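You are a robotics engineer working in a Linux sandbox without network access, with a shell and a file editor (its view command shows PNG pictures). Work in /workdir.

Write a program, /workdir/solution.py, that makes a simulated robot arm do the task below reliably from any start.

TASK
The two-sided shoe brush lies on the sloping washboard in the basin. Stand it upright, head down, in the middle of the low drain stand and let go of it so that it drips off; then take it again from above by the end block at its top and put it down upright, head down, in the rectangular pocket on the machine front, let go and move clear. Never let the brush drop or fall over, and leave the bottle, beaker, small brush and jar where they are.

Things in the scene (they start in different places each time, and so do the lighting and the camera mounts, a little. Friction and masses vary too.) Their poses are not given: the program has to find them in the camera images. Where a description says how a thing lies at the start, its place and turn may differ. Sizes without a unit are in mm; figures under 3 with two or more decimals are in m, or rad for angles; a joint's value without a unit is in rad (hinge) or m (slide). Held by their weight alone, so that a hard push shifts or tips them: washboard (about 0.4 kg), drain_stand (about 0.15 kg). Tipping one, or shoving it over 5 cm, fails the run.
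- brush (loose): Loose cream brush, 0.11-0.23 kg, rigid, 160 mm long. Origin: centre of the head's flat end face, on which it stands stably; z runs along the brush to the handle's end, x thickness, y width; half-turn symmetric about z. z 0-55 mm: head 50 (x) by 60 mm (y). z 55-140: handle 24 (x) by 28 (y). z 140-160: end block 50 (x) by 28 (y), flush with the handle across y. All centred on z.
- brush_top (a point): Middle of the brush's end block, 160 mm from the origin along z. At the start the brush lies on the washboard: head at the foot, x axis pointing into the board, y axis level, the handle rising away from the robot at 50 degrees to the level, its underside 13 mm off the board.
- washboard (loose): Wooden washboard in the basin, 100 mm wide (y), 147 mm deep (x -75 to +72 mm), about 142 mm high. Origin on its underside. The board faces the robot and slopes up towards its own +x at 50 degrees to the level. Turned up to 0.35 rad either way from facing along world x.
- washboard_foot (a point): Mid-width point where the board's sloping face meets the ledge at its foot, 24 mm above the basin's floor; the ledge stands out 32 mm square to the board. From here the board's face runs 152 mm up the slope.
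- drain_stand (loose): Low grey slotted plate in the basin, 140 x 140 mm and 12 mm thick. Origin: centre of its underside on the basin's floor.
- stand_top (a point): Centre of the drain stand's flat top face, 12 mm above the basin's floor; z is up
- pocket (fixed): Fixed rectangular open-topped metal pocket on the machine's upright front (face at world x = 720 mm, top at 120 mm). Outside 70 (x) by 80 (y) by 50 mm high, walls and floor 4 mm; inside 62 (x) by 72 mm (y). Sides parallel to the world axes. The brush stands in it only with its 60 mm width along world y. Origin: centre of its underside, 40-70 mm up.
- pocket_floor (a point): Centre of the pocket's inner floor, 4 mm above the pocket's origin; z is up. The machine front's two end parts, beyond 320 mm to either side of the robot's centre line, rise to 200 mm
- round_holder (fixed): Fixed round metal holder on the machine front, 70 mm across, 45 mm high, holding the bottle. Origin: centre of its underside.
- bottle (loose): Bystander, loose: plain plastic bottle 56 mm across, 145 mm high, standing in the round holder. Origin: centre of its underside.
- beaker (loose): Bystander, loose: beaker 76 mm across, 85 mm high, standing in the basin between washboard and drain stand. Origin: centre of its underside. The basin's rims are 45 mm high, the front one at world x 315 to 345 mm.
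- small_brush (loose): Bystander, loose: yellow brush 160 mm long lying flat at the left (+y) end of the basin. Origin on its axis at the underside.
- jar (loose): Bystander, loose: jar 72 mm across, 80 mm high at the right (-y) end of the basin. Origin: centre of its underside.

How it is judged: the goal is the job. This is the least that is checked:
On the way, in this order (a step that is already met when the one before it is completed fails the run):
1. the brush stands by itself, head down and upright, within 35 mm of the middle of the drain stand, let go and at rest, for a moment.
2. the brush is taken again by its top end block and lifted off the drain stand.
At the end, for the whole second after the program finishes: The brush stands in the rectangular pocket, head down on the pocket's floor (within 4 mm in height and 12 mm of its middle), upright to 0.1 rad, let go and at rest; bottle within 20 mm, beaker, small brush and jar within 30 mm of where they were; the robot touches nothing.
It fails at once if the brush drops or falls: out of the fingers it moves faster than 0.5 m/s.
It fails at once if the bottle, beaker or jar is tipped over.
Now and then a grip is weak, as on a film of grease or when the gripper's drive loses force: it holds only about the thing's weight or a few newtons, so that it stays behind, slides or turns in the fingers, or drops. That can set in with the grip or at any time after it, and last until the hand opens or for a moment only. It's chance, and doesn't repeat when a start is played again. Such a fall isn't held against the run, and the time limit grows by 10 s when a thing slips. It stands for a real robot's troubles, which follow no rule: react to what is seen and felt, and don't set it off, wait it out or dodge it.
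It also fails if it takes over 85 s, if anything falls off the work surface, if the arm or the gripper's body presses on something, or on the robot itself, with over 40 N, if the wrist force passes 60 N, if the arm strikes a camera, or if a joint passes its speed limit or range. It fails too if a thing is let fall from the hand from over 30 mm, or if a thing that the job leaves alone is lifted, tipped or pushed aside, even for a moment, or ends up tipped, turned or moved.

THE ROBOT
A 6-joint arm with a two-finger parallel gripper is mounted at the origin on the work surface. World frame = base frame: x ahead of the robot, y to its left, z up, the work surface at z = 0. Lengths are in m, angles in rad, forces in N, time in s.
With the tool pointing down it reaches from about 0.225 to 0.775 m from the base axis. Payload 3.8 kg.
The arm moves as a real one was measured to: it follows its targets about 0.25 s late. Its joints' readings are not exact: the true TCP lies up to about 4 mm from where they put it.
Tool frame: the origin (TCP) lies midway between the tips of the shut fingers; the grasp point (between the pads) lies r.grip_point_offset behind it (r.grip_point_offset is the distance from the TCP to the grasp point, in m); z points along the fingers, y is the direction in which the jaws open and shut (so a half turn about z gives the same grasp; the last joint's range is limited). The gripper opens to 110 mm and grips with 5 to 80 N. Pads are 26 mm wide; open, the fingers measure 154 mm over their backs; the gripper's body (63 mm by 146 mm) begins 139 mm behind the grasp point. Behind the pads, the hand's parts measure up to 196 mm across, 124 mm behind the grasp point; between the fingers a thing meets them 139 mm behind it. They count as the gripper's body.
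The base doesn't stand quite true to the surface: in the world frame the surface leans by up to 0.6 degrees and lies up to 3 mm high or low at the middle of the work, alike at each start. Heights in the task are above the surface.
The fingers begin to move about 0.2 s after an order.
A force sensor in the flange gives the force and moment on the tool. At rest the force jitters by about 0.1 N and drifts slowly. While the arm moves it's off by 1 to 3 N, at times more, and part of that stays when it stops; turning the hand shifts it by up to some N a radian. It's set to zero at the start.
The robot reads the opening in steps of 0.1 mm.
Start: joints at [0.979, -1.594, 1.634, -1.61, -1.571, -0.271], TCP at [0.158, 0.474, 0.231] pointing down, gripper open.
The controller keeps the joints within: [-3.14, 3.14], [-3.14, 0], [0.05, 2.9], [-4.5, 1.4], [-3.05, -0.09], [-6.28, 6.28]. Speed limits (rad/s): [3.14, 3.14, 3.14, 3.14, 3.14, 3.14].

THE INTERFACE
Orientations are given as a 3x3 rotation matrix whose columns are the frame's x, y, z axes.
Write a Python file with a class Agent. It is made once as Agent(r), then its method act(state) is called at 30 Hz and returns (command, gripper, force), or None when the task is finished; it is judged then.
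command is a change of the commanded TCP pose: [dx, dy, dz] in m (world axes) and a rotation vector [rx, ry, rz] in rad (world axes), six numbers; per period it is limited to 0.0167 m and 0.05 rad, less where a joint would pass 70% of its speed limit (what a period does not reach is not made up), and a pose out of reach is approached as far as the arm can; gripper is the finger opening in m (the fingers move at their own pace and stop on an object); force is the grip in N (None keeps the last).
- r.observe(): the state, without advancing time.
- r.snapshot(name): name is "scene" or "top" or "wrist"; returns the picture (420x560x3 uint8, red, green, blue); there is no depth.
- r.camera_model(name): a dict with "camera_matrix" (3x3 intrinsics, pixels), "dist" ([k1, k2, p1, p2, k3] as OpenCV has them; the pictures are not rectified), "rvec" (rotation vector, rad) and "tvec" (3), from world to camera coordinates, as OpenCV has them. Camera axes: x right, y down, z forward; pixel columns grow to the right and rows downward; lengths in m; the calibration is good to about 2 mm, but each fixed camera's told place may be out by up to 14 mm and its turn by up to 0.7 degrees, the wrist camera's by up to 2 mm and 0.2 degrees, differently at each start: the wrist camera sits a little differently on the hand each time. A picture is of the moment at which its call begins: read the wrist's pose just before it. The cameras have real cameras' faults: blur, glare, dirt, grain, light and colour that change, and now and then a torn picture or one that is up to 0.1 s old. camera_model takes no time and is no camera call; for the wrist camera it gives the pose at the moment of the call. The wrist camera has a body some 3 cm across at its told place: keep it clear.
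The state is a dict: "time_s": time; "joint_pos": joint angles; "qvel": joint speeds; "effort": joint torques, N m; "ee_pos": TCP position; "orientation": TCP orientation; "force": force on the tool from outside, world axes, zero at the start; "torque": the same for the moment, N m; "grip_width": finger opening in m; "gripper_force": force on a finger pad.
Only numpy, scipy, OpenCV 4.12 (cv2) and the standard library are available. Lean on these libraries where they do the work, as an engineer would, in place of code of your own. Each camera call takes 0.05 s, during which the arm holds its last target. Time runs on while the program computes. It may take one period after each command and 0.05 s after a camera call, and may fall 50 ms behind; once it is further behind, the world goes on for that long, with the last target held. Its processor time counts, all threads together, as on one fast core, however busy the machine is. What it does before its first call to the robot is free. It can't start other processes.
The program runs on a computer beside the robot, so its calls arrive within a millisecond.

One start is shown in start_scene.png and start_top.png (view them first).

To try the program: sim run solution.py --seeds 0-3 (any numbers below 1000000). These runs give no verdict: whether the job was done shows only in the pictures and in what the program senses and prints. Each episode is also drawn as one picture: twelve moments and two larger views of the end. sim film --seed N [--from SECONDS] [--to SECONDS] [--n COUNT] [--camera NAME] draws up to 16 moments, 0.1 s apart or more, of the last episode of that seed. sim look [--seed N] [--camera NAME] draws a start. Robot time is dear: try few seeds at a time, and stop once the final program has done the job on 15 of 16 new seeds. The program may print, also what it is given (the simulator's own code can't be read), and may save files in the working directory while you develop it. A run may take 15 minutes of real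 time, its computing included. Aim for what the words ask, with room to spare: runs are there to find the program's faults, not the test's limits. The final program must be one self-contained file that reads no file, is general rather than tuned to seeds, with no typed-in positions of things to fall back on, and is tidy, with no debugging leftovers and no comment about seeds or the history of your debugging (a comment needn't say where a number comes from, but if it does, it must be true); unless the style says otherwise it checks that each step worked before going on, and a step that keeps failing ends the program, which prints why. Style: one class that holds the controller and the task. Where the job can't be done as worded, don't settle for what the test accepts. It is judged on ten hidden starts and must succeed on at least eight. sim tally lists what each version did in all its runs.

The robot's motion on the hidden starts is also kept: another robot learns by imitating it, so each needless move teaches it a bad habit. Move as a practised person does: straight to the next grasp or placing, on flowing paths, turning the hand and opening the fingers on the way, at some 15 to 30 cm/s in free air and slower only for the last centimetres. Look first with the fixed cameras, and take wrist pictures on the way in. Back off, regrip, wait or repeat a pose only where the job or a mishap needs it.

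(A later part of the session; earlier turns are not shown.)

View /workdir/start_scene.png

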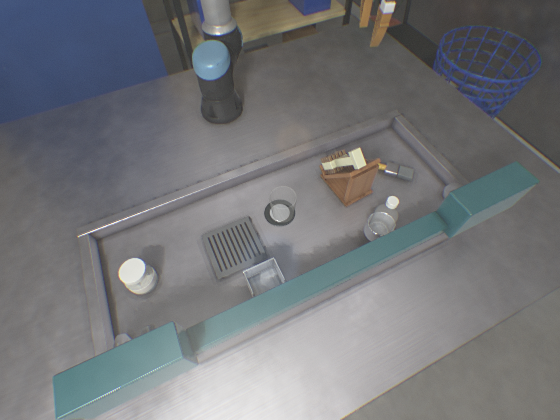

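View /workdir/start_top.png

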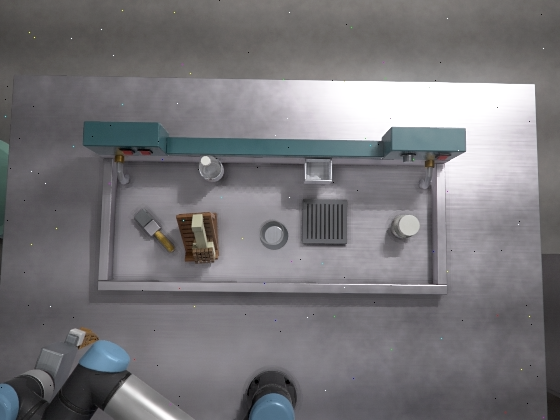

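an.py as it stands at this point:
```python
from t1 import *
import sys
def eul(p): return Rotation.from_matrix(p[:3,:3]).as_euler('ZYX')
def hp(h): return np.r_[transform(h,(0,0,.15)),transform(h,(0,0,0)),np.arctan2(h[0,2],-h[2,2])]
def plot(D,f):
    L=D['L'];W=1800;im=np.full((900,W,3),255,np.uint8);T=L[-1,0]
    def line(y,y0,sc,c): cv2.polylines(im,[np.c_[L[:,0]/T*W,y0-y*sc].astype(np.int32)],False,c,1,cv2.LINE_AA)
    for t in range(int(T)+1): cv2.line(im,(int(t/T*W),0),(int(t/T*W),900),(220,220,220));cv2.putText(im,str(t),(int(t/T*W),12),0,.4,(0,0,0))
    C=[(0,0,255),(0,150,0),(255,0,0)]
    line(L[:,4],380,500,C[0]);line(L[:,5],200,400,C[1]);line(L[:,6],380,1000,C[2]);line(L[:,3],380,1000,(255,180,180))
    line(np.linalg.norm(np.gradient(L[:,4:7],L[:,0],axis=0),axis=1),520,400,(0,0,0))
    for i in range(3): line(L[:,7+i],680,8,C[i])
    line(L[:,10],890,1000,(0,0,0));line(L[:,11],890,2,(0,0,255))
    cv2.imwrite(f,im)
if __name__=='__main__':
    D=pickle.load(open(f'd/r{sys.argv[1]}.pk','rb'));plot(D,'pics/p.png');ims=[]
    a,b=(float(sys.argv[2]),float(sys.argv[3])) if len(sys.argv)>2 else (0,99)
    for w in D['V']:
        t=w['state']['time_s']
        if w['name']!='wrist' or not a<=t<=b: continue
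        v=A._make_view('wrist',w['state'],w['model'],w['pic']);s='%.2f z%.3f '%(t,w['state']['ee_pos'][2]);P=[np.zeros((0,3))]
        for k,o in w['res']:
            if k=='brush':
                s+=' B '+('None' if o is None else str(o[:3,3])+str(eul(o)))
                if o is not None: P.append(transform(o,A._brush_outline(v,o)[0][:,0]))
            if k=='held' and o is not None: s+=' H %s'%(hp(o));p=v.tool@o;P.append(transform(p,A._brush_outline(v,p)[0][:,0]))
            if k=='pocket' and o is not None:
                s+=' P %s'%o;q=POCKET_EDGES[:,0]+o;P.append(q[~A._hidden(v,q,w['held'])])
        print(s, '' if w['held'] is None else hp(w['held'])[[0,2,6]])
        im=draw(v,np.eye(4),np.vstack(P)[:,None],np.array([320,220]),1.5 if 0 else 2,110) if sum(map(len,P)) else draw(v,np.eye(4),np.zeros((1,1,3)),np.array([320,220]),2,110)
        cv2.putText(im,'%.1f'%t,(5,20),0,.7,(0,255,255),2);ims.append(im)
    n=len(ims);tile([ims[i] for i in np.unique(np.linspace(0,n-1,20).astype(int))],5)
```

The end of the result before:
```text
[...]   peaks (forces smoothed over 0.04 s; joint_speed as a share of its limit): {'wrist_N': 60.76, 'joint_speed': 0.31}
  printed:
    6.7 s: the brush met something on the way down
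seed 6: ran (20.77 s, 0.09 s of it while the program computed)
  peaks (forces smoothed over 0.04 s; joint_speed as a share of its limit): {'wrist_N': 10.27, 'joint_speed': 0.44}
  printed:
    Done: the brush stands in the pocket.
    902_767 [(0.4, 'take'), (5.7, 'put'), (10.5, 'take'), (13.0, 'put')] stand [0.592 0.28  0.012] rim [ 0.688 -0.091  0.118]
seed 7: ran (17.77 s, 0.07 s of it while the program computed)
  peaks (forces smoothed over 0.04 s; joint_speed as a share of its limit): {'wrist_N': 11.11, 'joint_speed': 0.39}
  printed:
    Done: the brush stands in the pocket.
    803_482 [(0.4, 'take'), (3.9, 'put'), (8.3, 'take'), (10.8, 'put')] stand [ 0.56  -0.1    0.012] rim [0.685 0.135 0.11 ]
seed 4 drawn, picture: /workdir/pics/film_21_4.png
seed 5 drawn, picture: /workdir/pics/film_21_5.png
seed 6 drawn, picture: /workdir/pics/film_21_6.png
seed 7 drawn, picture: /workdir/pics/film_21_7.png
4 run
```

```bash
cd /workdir; sim film --seed 5 --from 3.5 --to 6.73 --n 16 --camera wrist; sim film --seed 5 --from 5 --to 6.73 --n 8
```

View /workdir/pics/film_21_5.png

```text
picture: /workdir/pics/part_0_5.png
picture: /workdir/pics/part_1_5.png
```

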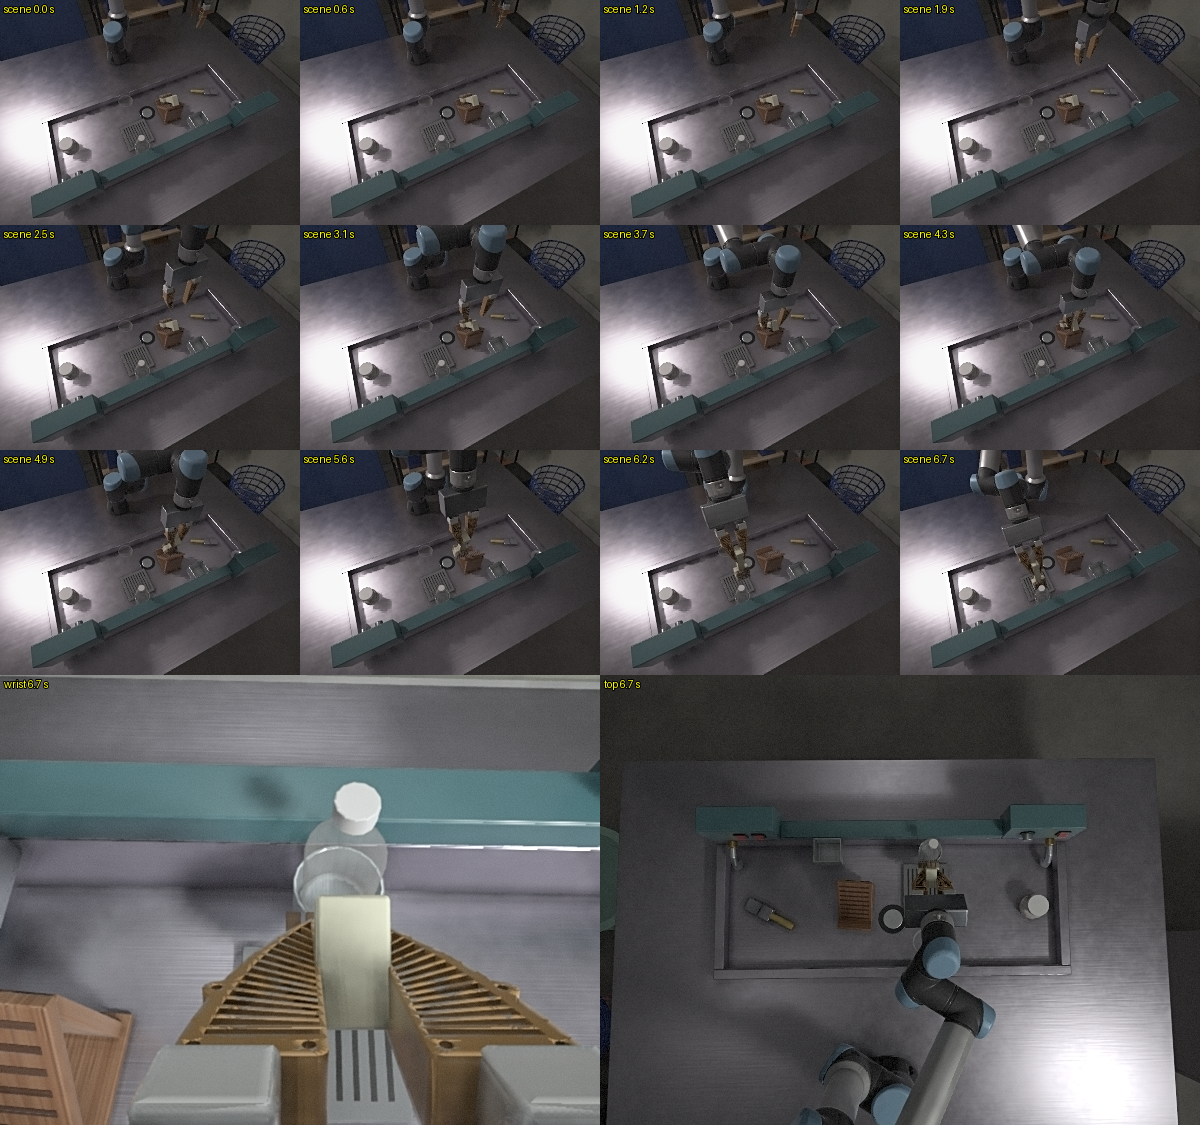

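View /workdir/pics/part_0_5.png

View /workdir/pics/part_1_5.png

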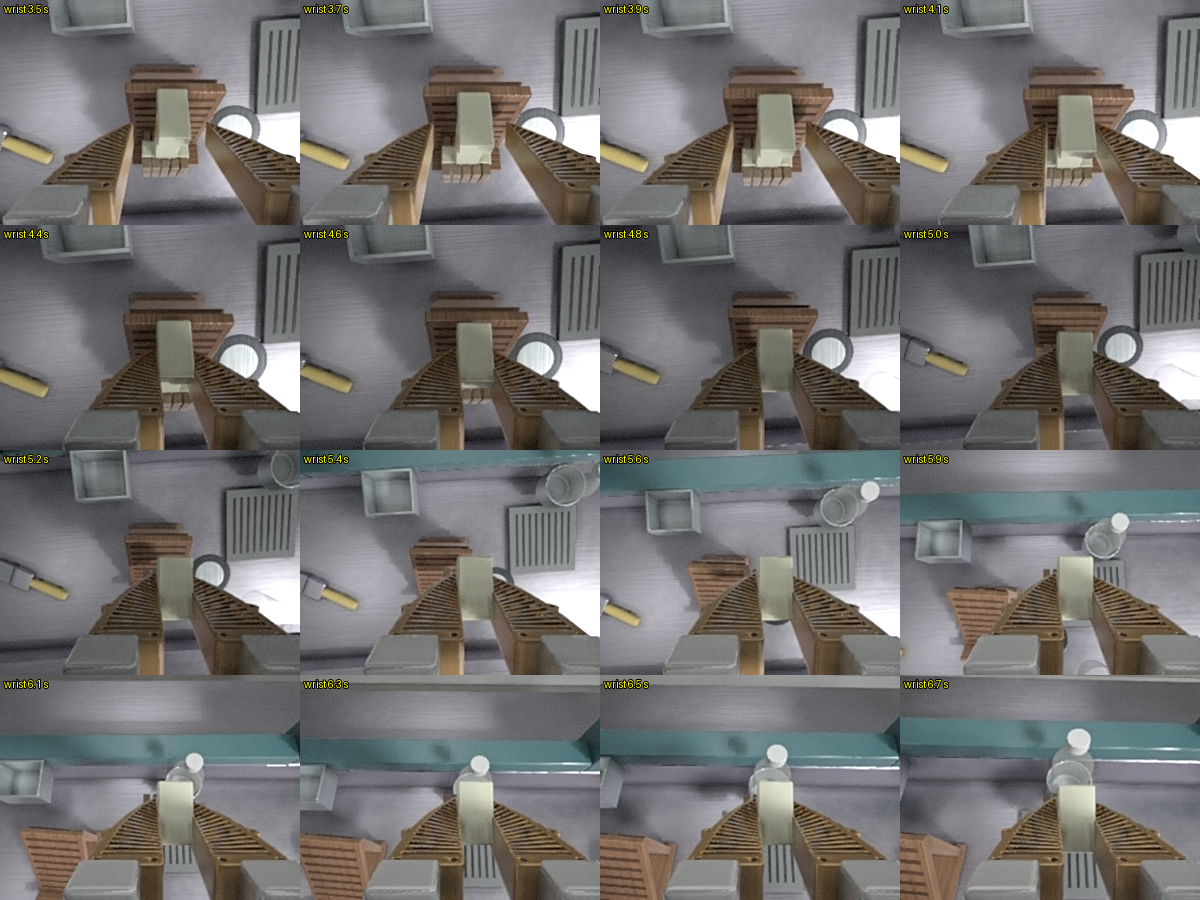

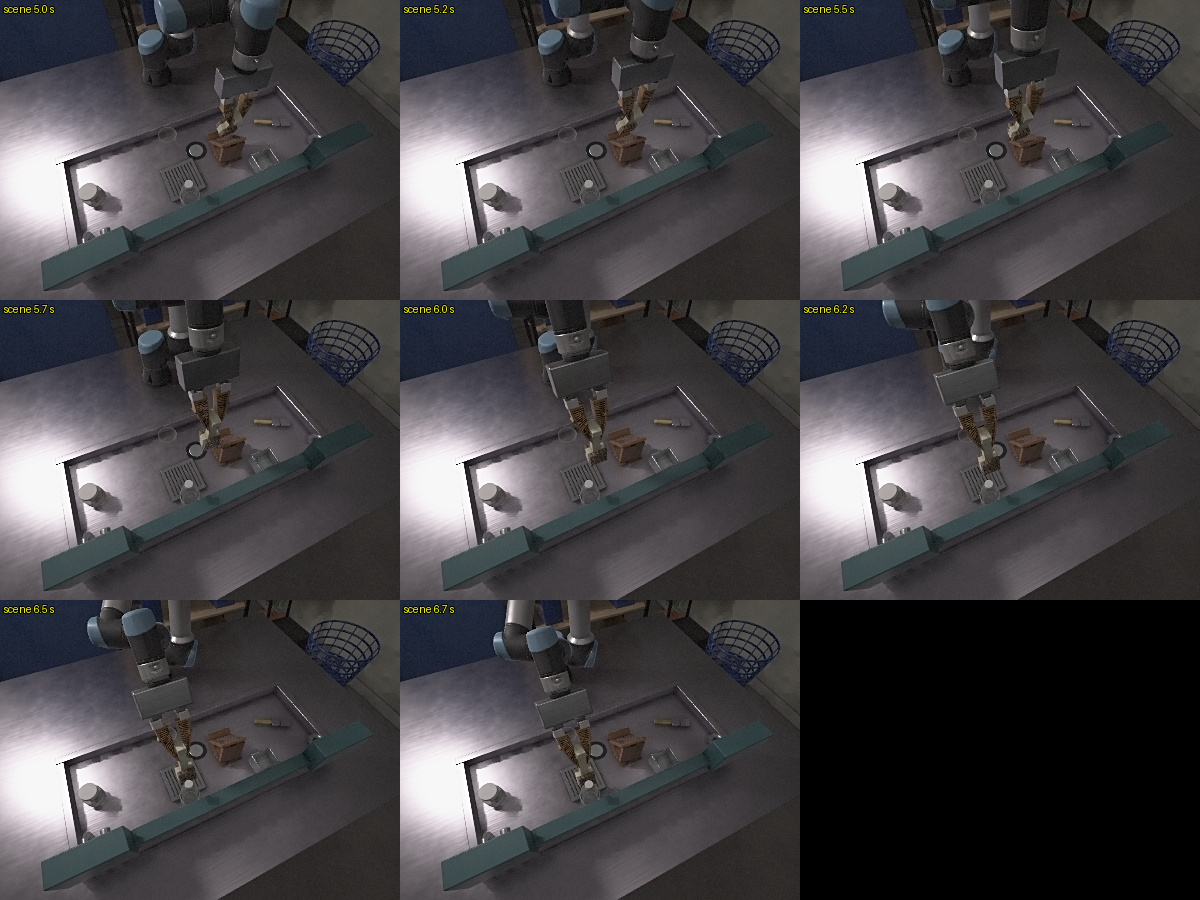

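```bash
cd /workdir; cat > devtail.py <<'E'

import pickle, os, traceback
np.set_printoptions(precision=4,suppress=True,linewidth=170)
_A=Agent
class Agent(_A):
    def __init__(s,r):
        super().__init__(r); s.EV=[]; s.ph='start'; s.f=None; s.nput=0
    def w(s,*o):
        if s.f is None:
            s.key='%03d_%03d'%tuple(abs(np.array(s.r.camera_model('top')['tvec'][:2]))*1e5%1000); s.f=open(f'd/r{s.key}.pk','wb'); print(s.key)
        pickle.dump(o,s.f);s.f.flush()
    def _make_view(s,name,state,model,picture):
        s.w('V',dict(name=name,state=state,model=model,pic=picture.astype(np.uint8),held=s.held,brush=s.brush,rim=s.rim,prev=s.previous,ph=s.ph,anchors=s.anchors,res=[]))
        return _A._make_view(name,state,model,picture)
    def _sight_brush(s,*a,**k):
        o=super()._sight_brush(*a,**k);s.w('R','brush',o);return o
    def _sight_held(s,*a,**k):
        o=super()._sight_held(*a,**k);s.w('R','held',o);return o
    def _sight_pocket(s,*a,**k):
        o=super()._sight_pocket(*a,**k);s.w('R','pocket',o);return o
    def _find_fallen_brush(s,*a,**k):
        o=super()._find_fallen_brush(*a,**k);print('fallen',o[:3,3],o[:3,2],o[:3,1]);return o
    def _take(s,*a,**k):
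        s.ph='take';s.EV.append((s.state['time_s'],'take'));return (yield from super()._take(*a,**k))
    def _put(s,*a,**k):
        s.ph='put';s.nput+=1;s.tput=s.state['time_s'];s.EV.append((s.state['time_s'],'put'));o=yield from super()._put(*a,**k)
        spot=s.rim-(0,0,POCKET_DEPTH) if a[0] else s.stand
        print('  put down at',s.brush[:3,3]-spot,'slipped' if getattr(s,'slipped',0) else '');return o
    def act(s,st):
        try: o=super().act(st)
        except Exception: print(traceback.format_exc()[-900:]);o=None
        if o is not None and 'inject' in globals(): o=inject(s,st,o)
        if s.sent is not None: s.w('L',[st['time_s'],*s.sent[:3,3],*st['ee_pos'],*st['force'],st['grip_width'],st['gripper_force'],s.opening,*st['qvel'],*st['torque']])
        if o is None:
            print(' '.join('%s %.1f'%(e,t) for t,e in s.EV),'stand',s.stand,'rim',s.rim)
            if s.rim is not None: print('  final',s.brush[:3,3]-s.rim+(0,0,POCKET_DEPTH),'lean %.3f'%lean(s.brush))
        return o
E
python3 - <<'E'
s=open('an.py').read()
s=s.replace("if __name__","""def load(key):
    f=open(f'd/r{key}.pk','rb');D=dict(L=[],V=[])
    while 1:
        try:o=pickle.load(f)
        except Exception:break
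        if o[0]=='R':[w for w in D['V'] if w['name']=='wrist'][-1]['res'].append(o[1:])
        else:D[o[0]].append(o[1])
    D['L']=np.array(D['L']);return D
def mkv(w):
    v=A._make_view(w['name'],w['state'],w['model'],w['pic'])
    if w['name'] in w['anchors']: v.from_world=v.from_world@w['anchors'][w['name']]
    return v
if __name__""").replace("D=pickle.load(open(f'd/r{sys.argv[1]}.pk','rb'))","D=load(sys.argv[1])")
open('an.py','w').write(s)
E
cat > inj.py <<'E'

def _put(s,into):
    def watch(view): s._sight_held(view); s._look('scene')
    s.ph='put'
    for F,ch in ((22,(0,0,.15)),(14,(0,0,0,0,-.2,0)),(9,(0,0,0,0,.2,0)),(5,(0,0,0,0,.15,0)),(5,(0,0,0,0,-.15,0))):
        s.F=F; s._stroke(ch,.25,least=.8)
        yield from s._until(lambda: not s.strokes)
        yield from s._pause(.3); watch(s._look('wrist'))
    s.F=45
    for dt in (1,2,2,3):
        s.opening=.029; 
        for i in range(dt): yield from s._tick()
        s.opening=0
        yield from s._pause(.6); watch(s._look('wrist'))
        if s.state['grip_width']<.02: break
    raise Failure('probe')
Agent._put=_put
def inject(s,st,o): return o[0],o[1],getattr(s,'F',45)
E
cat solution.py devtail.py inj.py > dev.py; sim run dev.py --seeds 5-6
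```

```text
seed 5: ran (14.45 s, 0.08 s of it while the program computed)
  peaks (forces smoothed over 0.04 s; joint_speed as a share of its limit): {'wrist_N': 3.15, 'joint_speed': 0.26}
  printed:
    018_583
    Stopped: probe.
    take 0.4 stand [ 0.588 -0.102  0.012] rim [0.68  0.188 0.106]
      final [-0.2115 -0.0664 -0.0192] lean 0.700
seed 6: ran (15.97 s)
  peaks (forces smoothed over 0.04 s; joint_speed as a share of its limit): {'wrist_N': 3.64, 'joint_speed': 0.24}
  printed:
    902_767
    Stopped: probe.
    take 0.3 stand [0.594 0.28  0.012] rim [ 0.682 -0.088  0.106]
      final [-0.143  -0.1236 -0.0204] lean 0.699
seed 5 drawn, picture: /workdir/pics/film_23_5.png
seed 6 drawn, picture: /workdir/pics/film_23_6.png
2 run
```

```bash
cd /workdir; cat > t3.py <<'E'
from an import *
ims=[]
for key in sys.argv[1:]:
    D=load(key);V=[w for w in D['V'] if w['ph']=='put']
    for w,c in list(zip(V[::2],V[1::2])):
        v,s=mkv(w),mkv(c);h=w['res'][0][1];print(w['state']['time_s'],w['state']['grip_width'],w['state']['gripper_force'],None if h is None else hp(h))
        h=w['held'] if h is None else h;p=v.tool@h
        a=draw(v,p,A._brush_outline(v,p)[0],np.array([320,220]),2,75);b=draw(s,p,A._brush_outline(s,p)[0],None,3,50)
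        ims.append(np.vstack([a,b[:302,:302]]))
tile(ims,7)
E
python3 t3.py 018_583 902_767
```

View /workdir/pics/o.png

```text
5.4833 0.026643 21.998843550682068 [-0.0236 -0.0001 -0.0395  0.0729  0.0003  0.0754 -0.6987]
6.5833 0.027178 13.99998128414154 [-0.0217  0.0001 -0.0407  0.0715  0.0001  0.0769 -0.6697]
7.6833 0.027499 8.999980241060257 [-0.0232  0.0002 -0.043   0.07    0.0001  0.0745 -0.6704]
8.8167 0.027712999999999998 4.99991275370121 [-0.023   0.0001 -0.0423  0.07    0.0001  0.0754 -0.6693]
9.9833 0.027712999999999998 4.999953880906105 [-0.0239  0.0001 -0.0417  0.0703 -0.      0.0751 -0.6785]
10.7167 0.02568 44.999804374830475 [-0.0235  0.0002 -0.0433  0.0703  0.      0.0737 -0.6761]
11.4833 0.025573 44.99982447155638 [-0.0236  0.0001 -0.041   0.0734 -0.0001  0.0735 -0.7027]
12.25 0.025573 44.99991465361079 [-0.0237  0.0003 -0.0415  0.0754  0.0002  0.071  -0.722 ]
13.05 0.025145 44.999863294999614 [-0.0236  0.0004 -0.0411  0.0727  0.0002  0.074  -0.6964]
6.9667 0.026643 21.996325850486755 [-0.023   0.     -0.0419  0.0722  0.0001  0.0741 -0.6871]
8.0667 0.027178 13.995577543973923 [-0.0229 -0.0001 -0.0414  0.0725 -0.0001  0.0744 -0.6891]
9.2333 0.027392 8.995301574468613 [-0.023   0.     -0.0418  0.0722  0.0001  0.0741 -0.6872]
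10.3667 0.027712999999999998 4.994870871305466 [-0.023  -0.     -0.042   0.072   0.0001  0.0741 -0.6854]
11.5 0.027712999999999998 4.994907528162003 [-0.0229 -0.     -0.0419  0.0722  0.      0.0741 -0.6867]
12.2333 0.025894 44.948384395202936 [-0.023   0.     -0.042   0.0722  0.0002  0.0738 -0.688 ]
13.0 0.025894 45.045861361923016 [-0.0221 -0.     -0.0405  0.0702  0.0005  0.0777 -0.6631]
13.7667 0.025894 44.996500123333576 [-0.0219 -0.0001 -0.0386  0.0723 -0.0002  0.0782 -0.6784]
14.5667 0.02568 44.99955568197038 [-0.0239  0.0004 -0.0405  0.0726  0.      0.0743 -0.6992]
```

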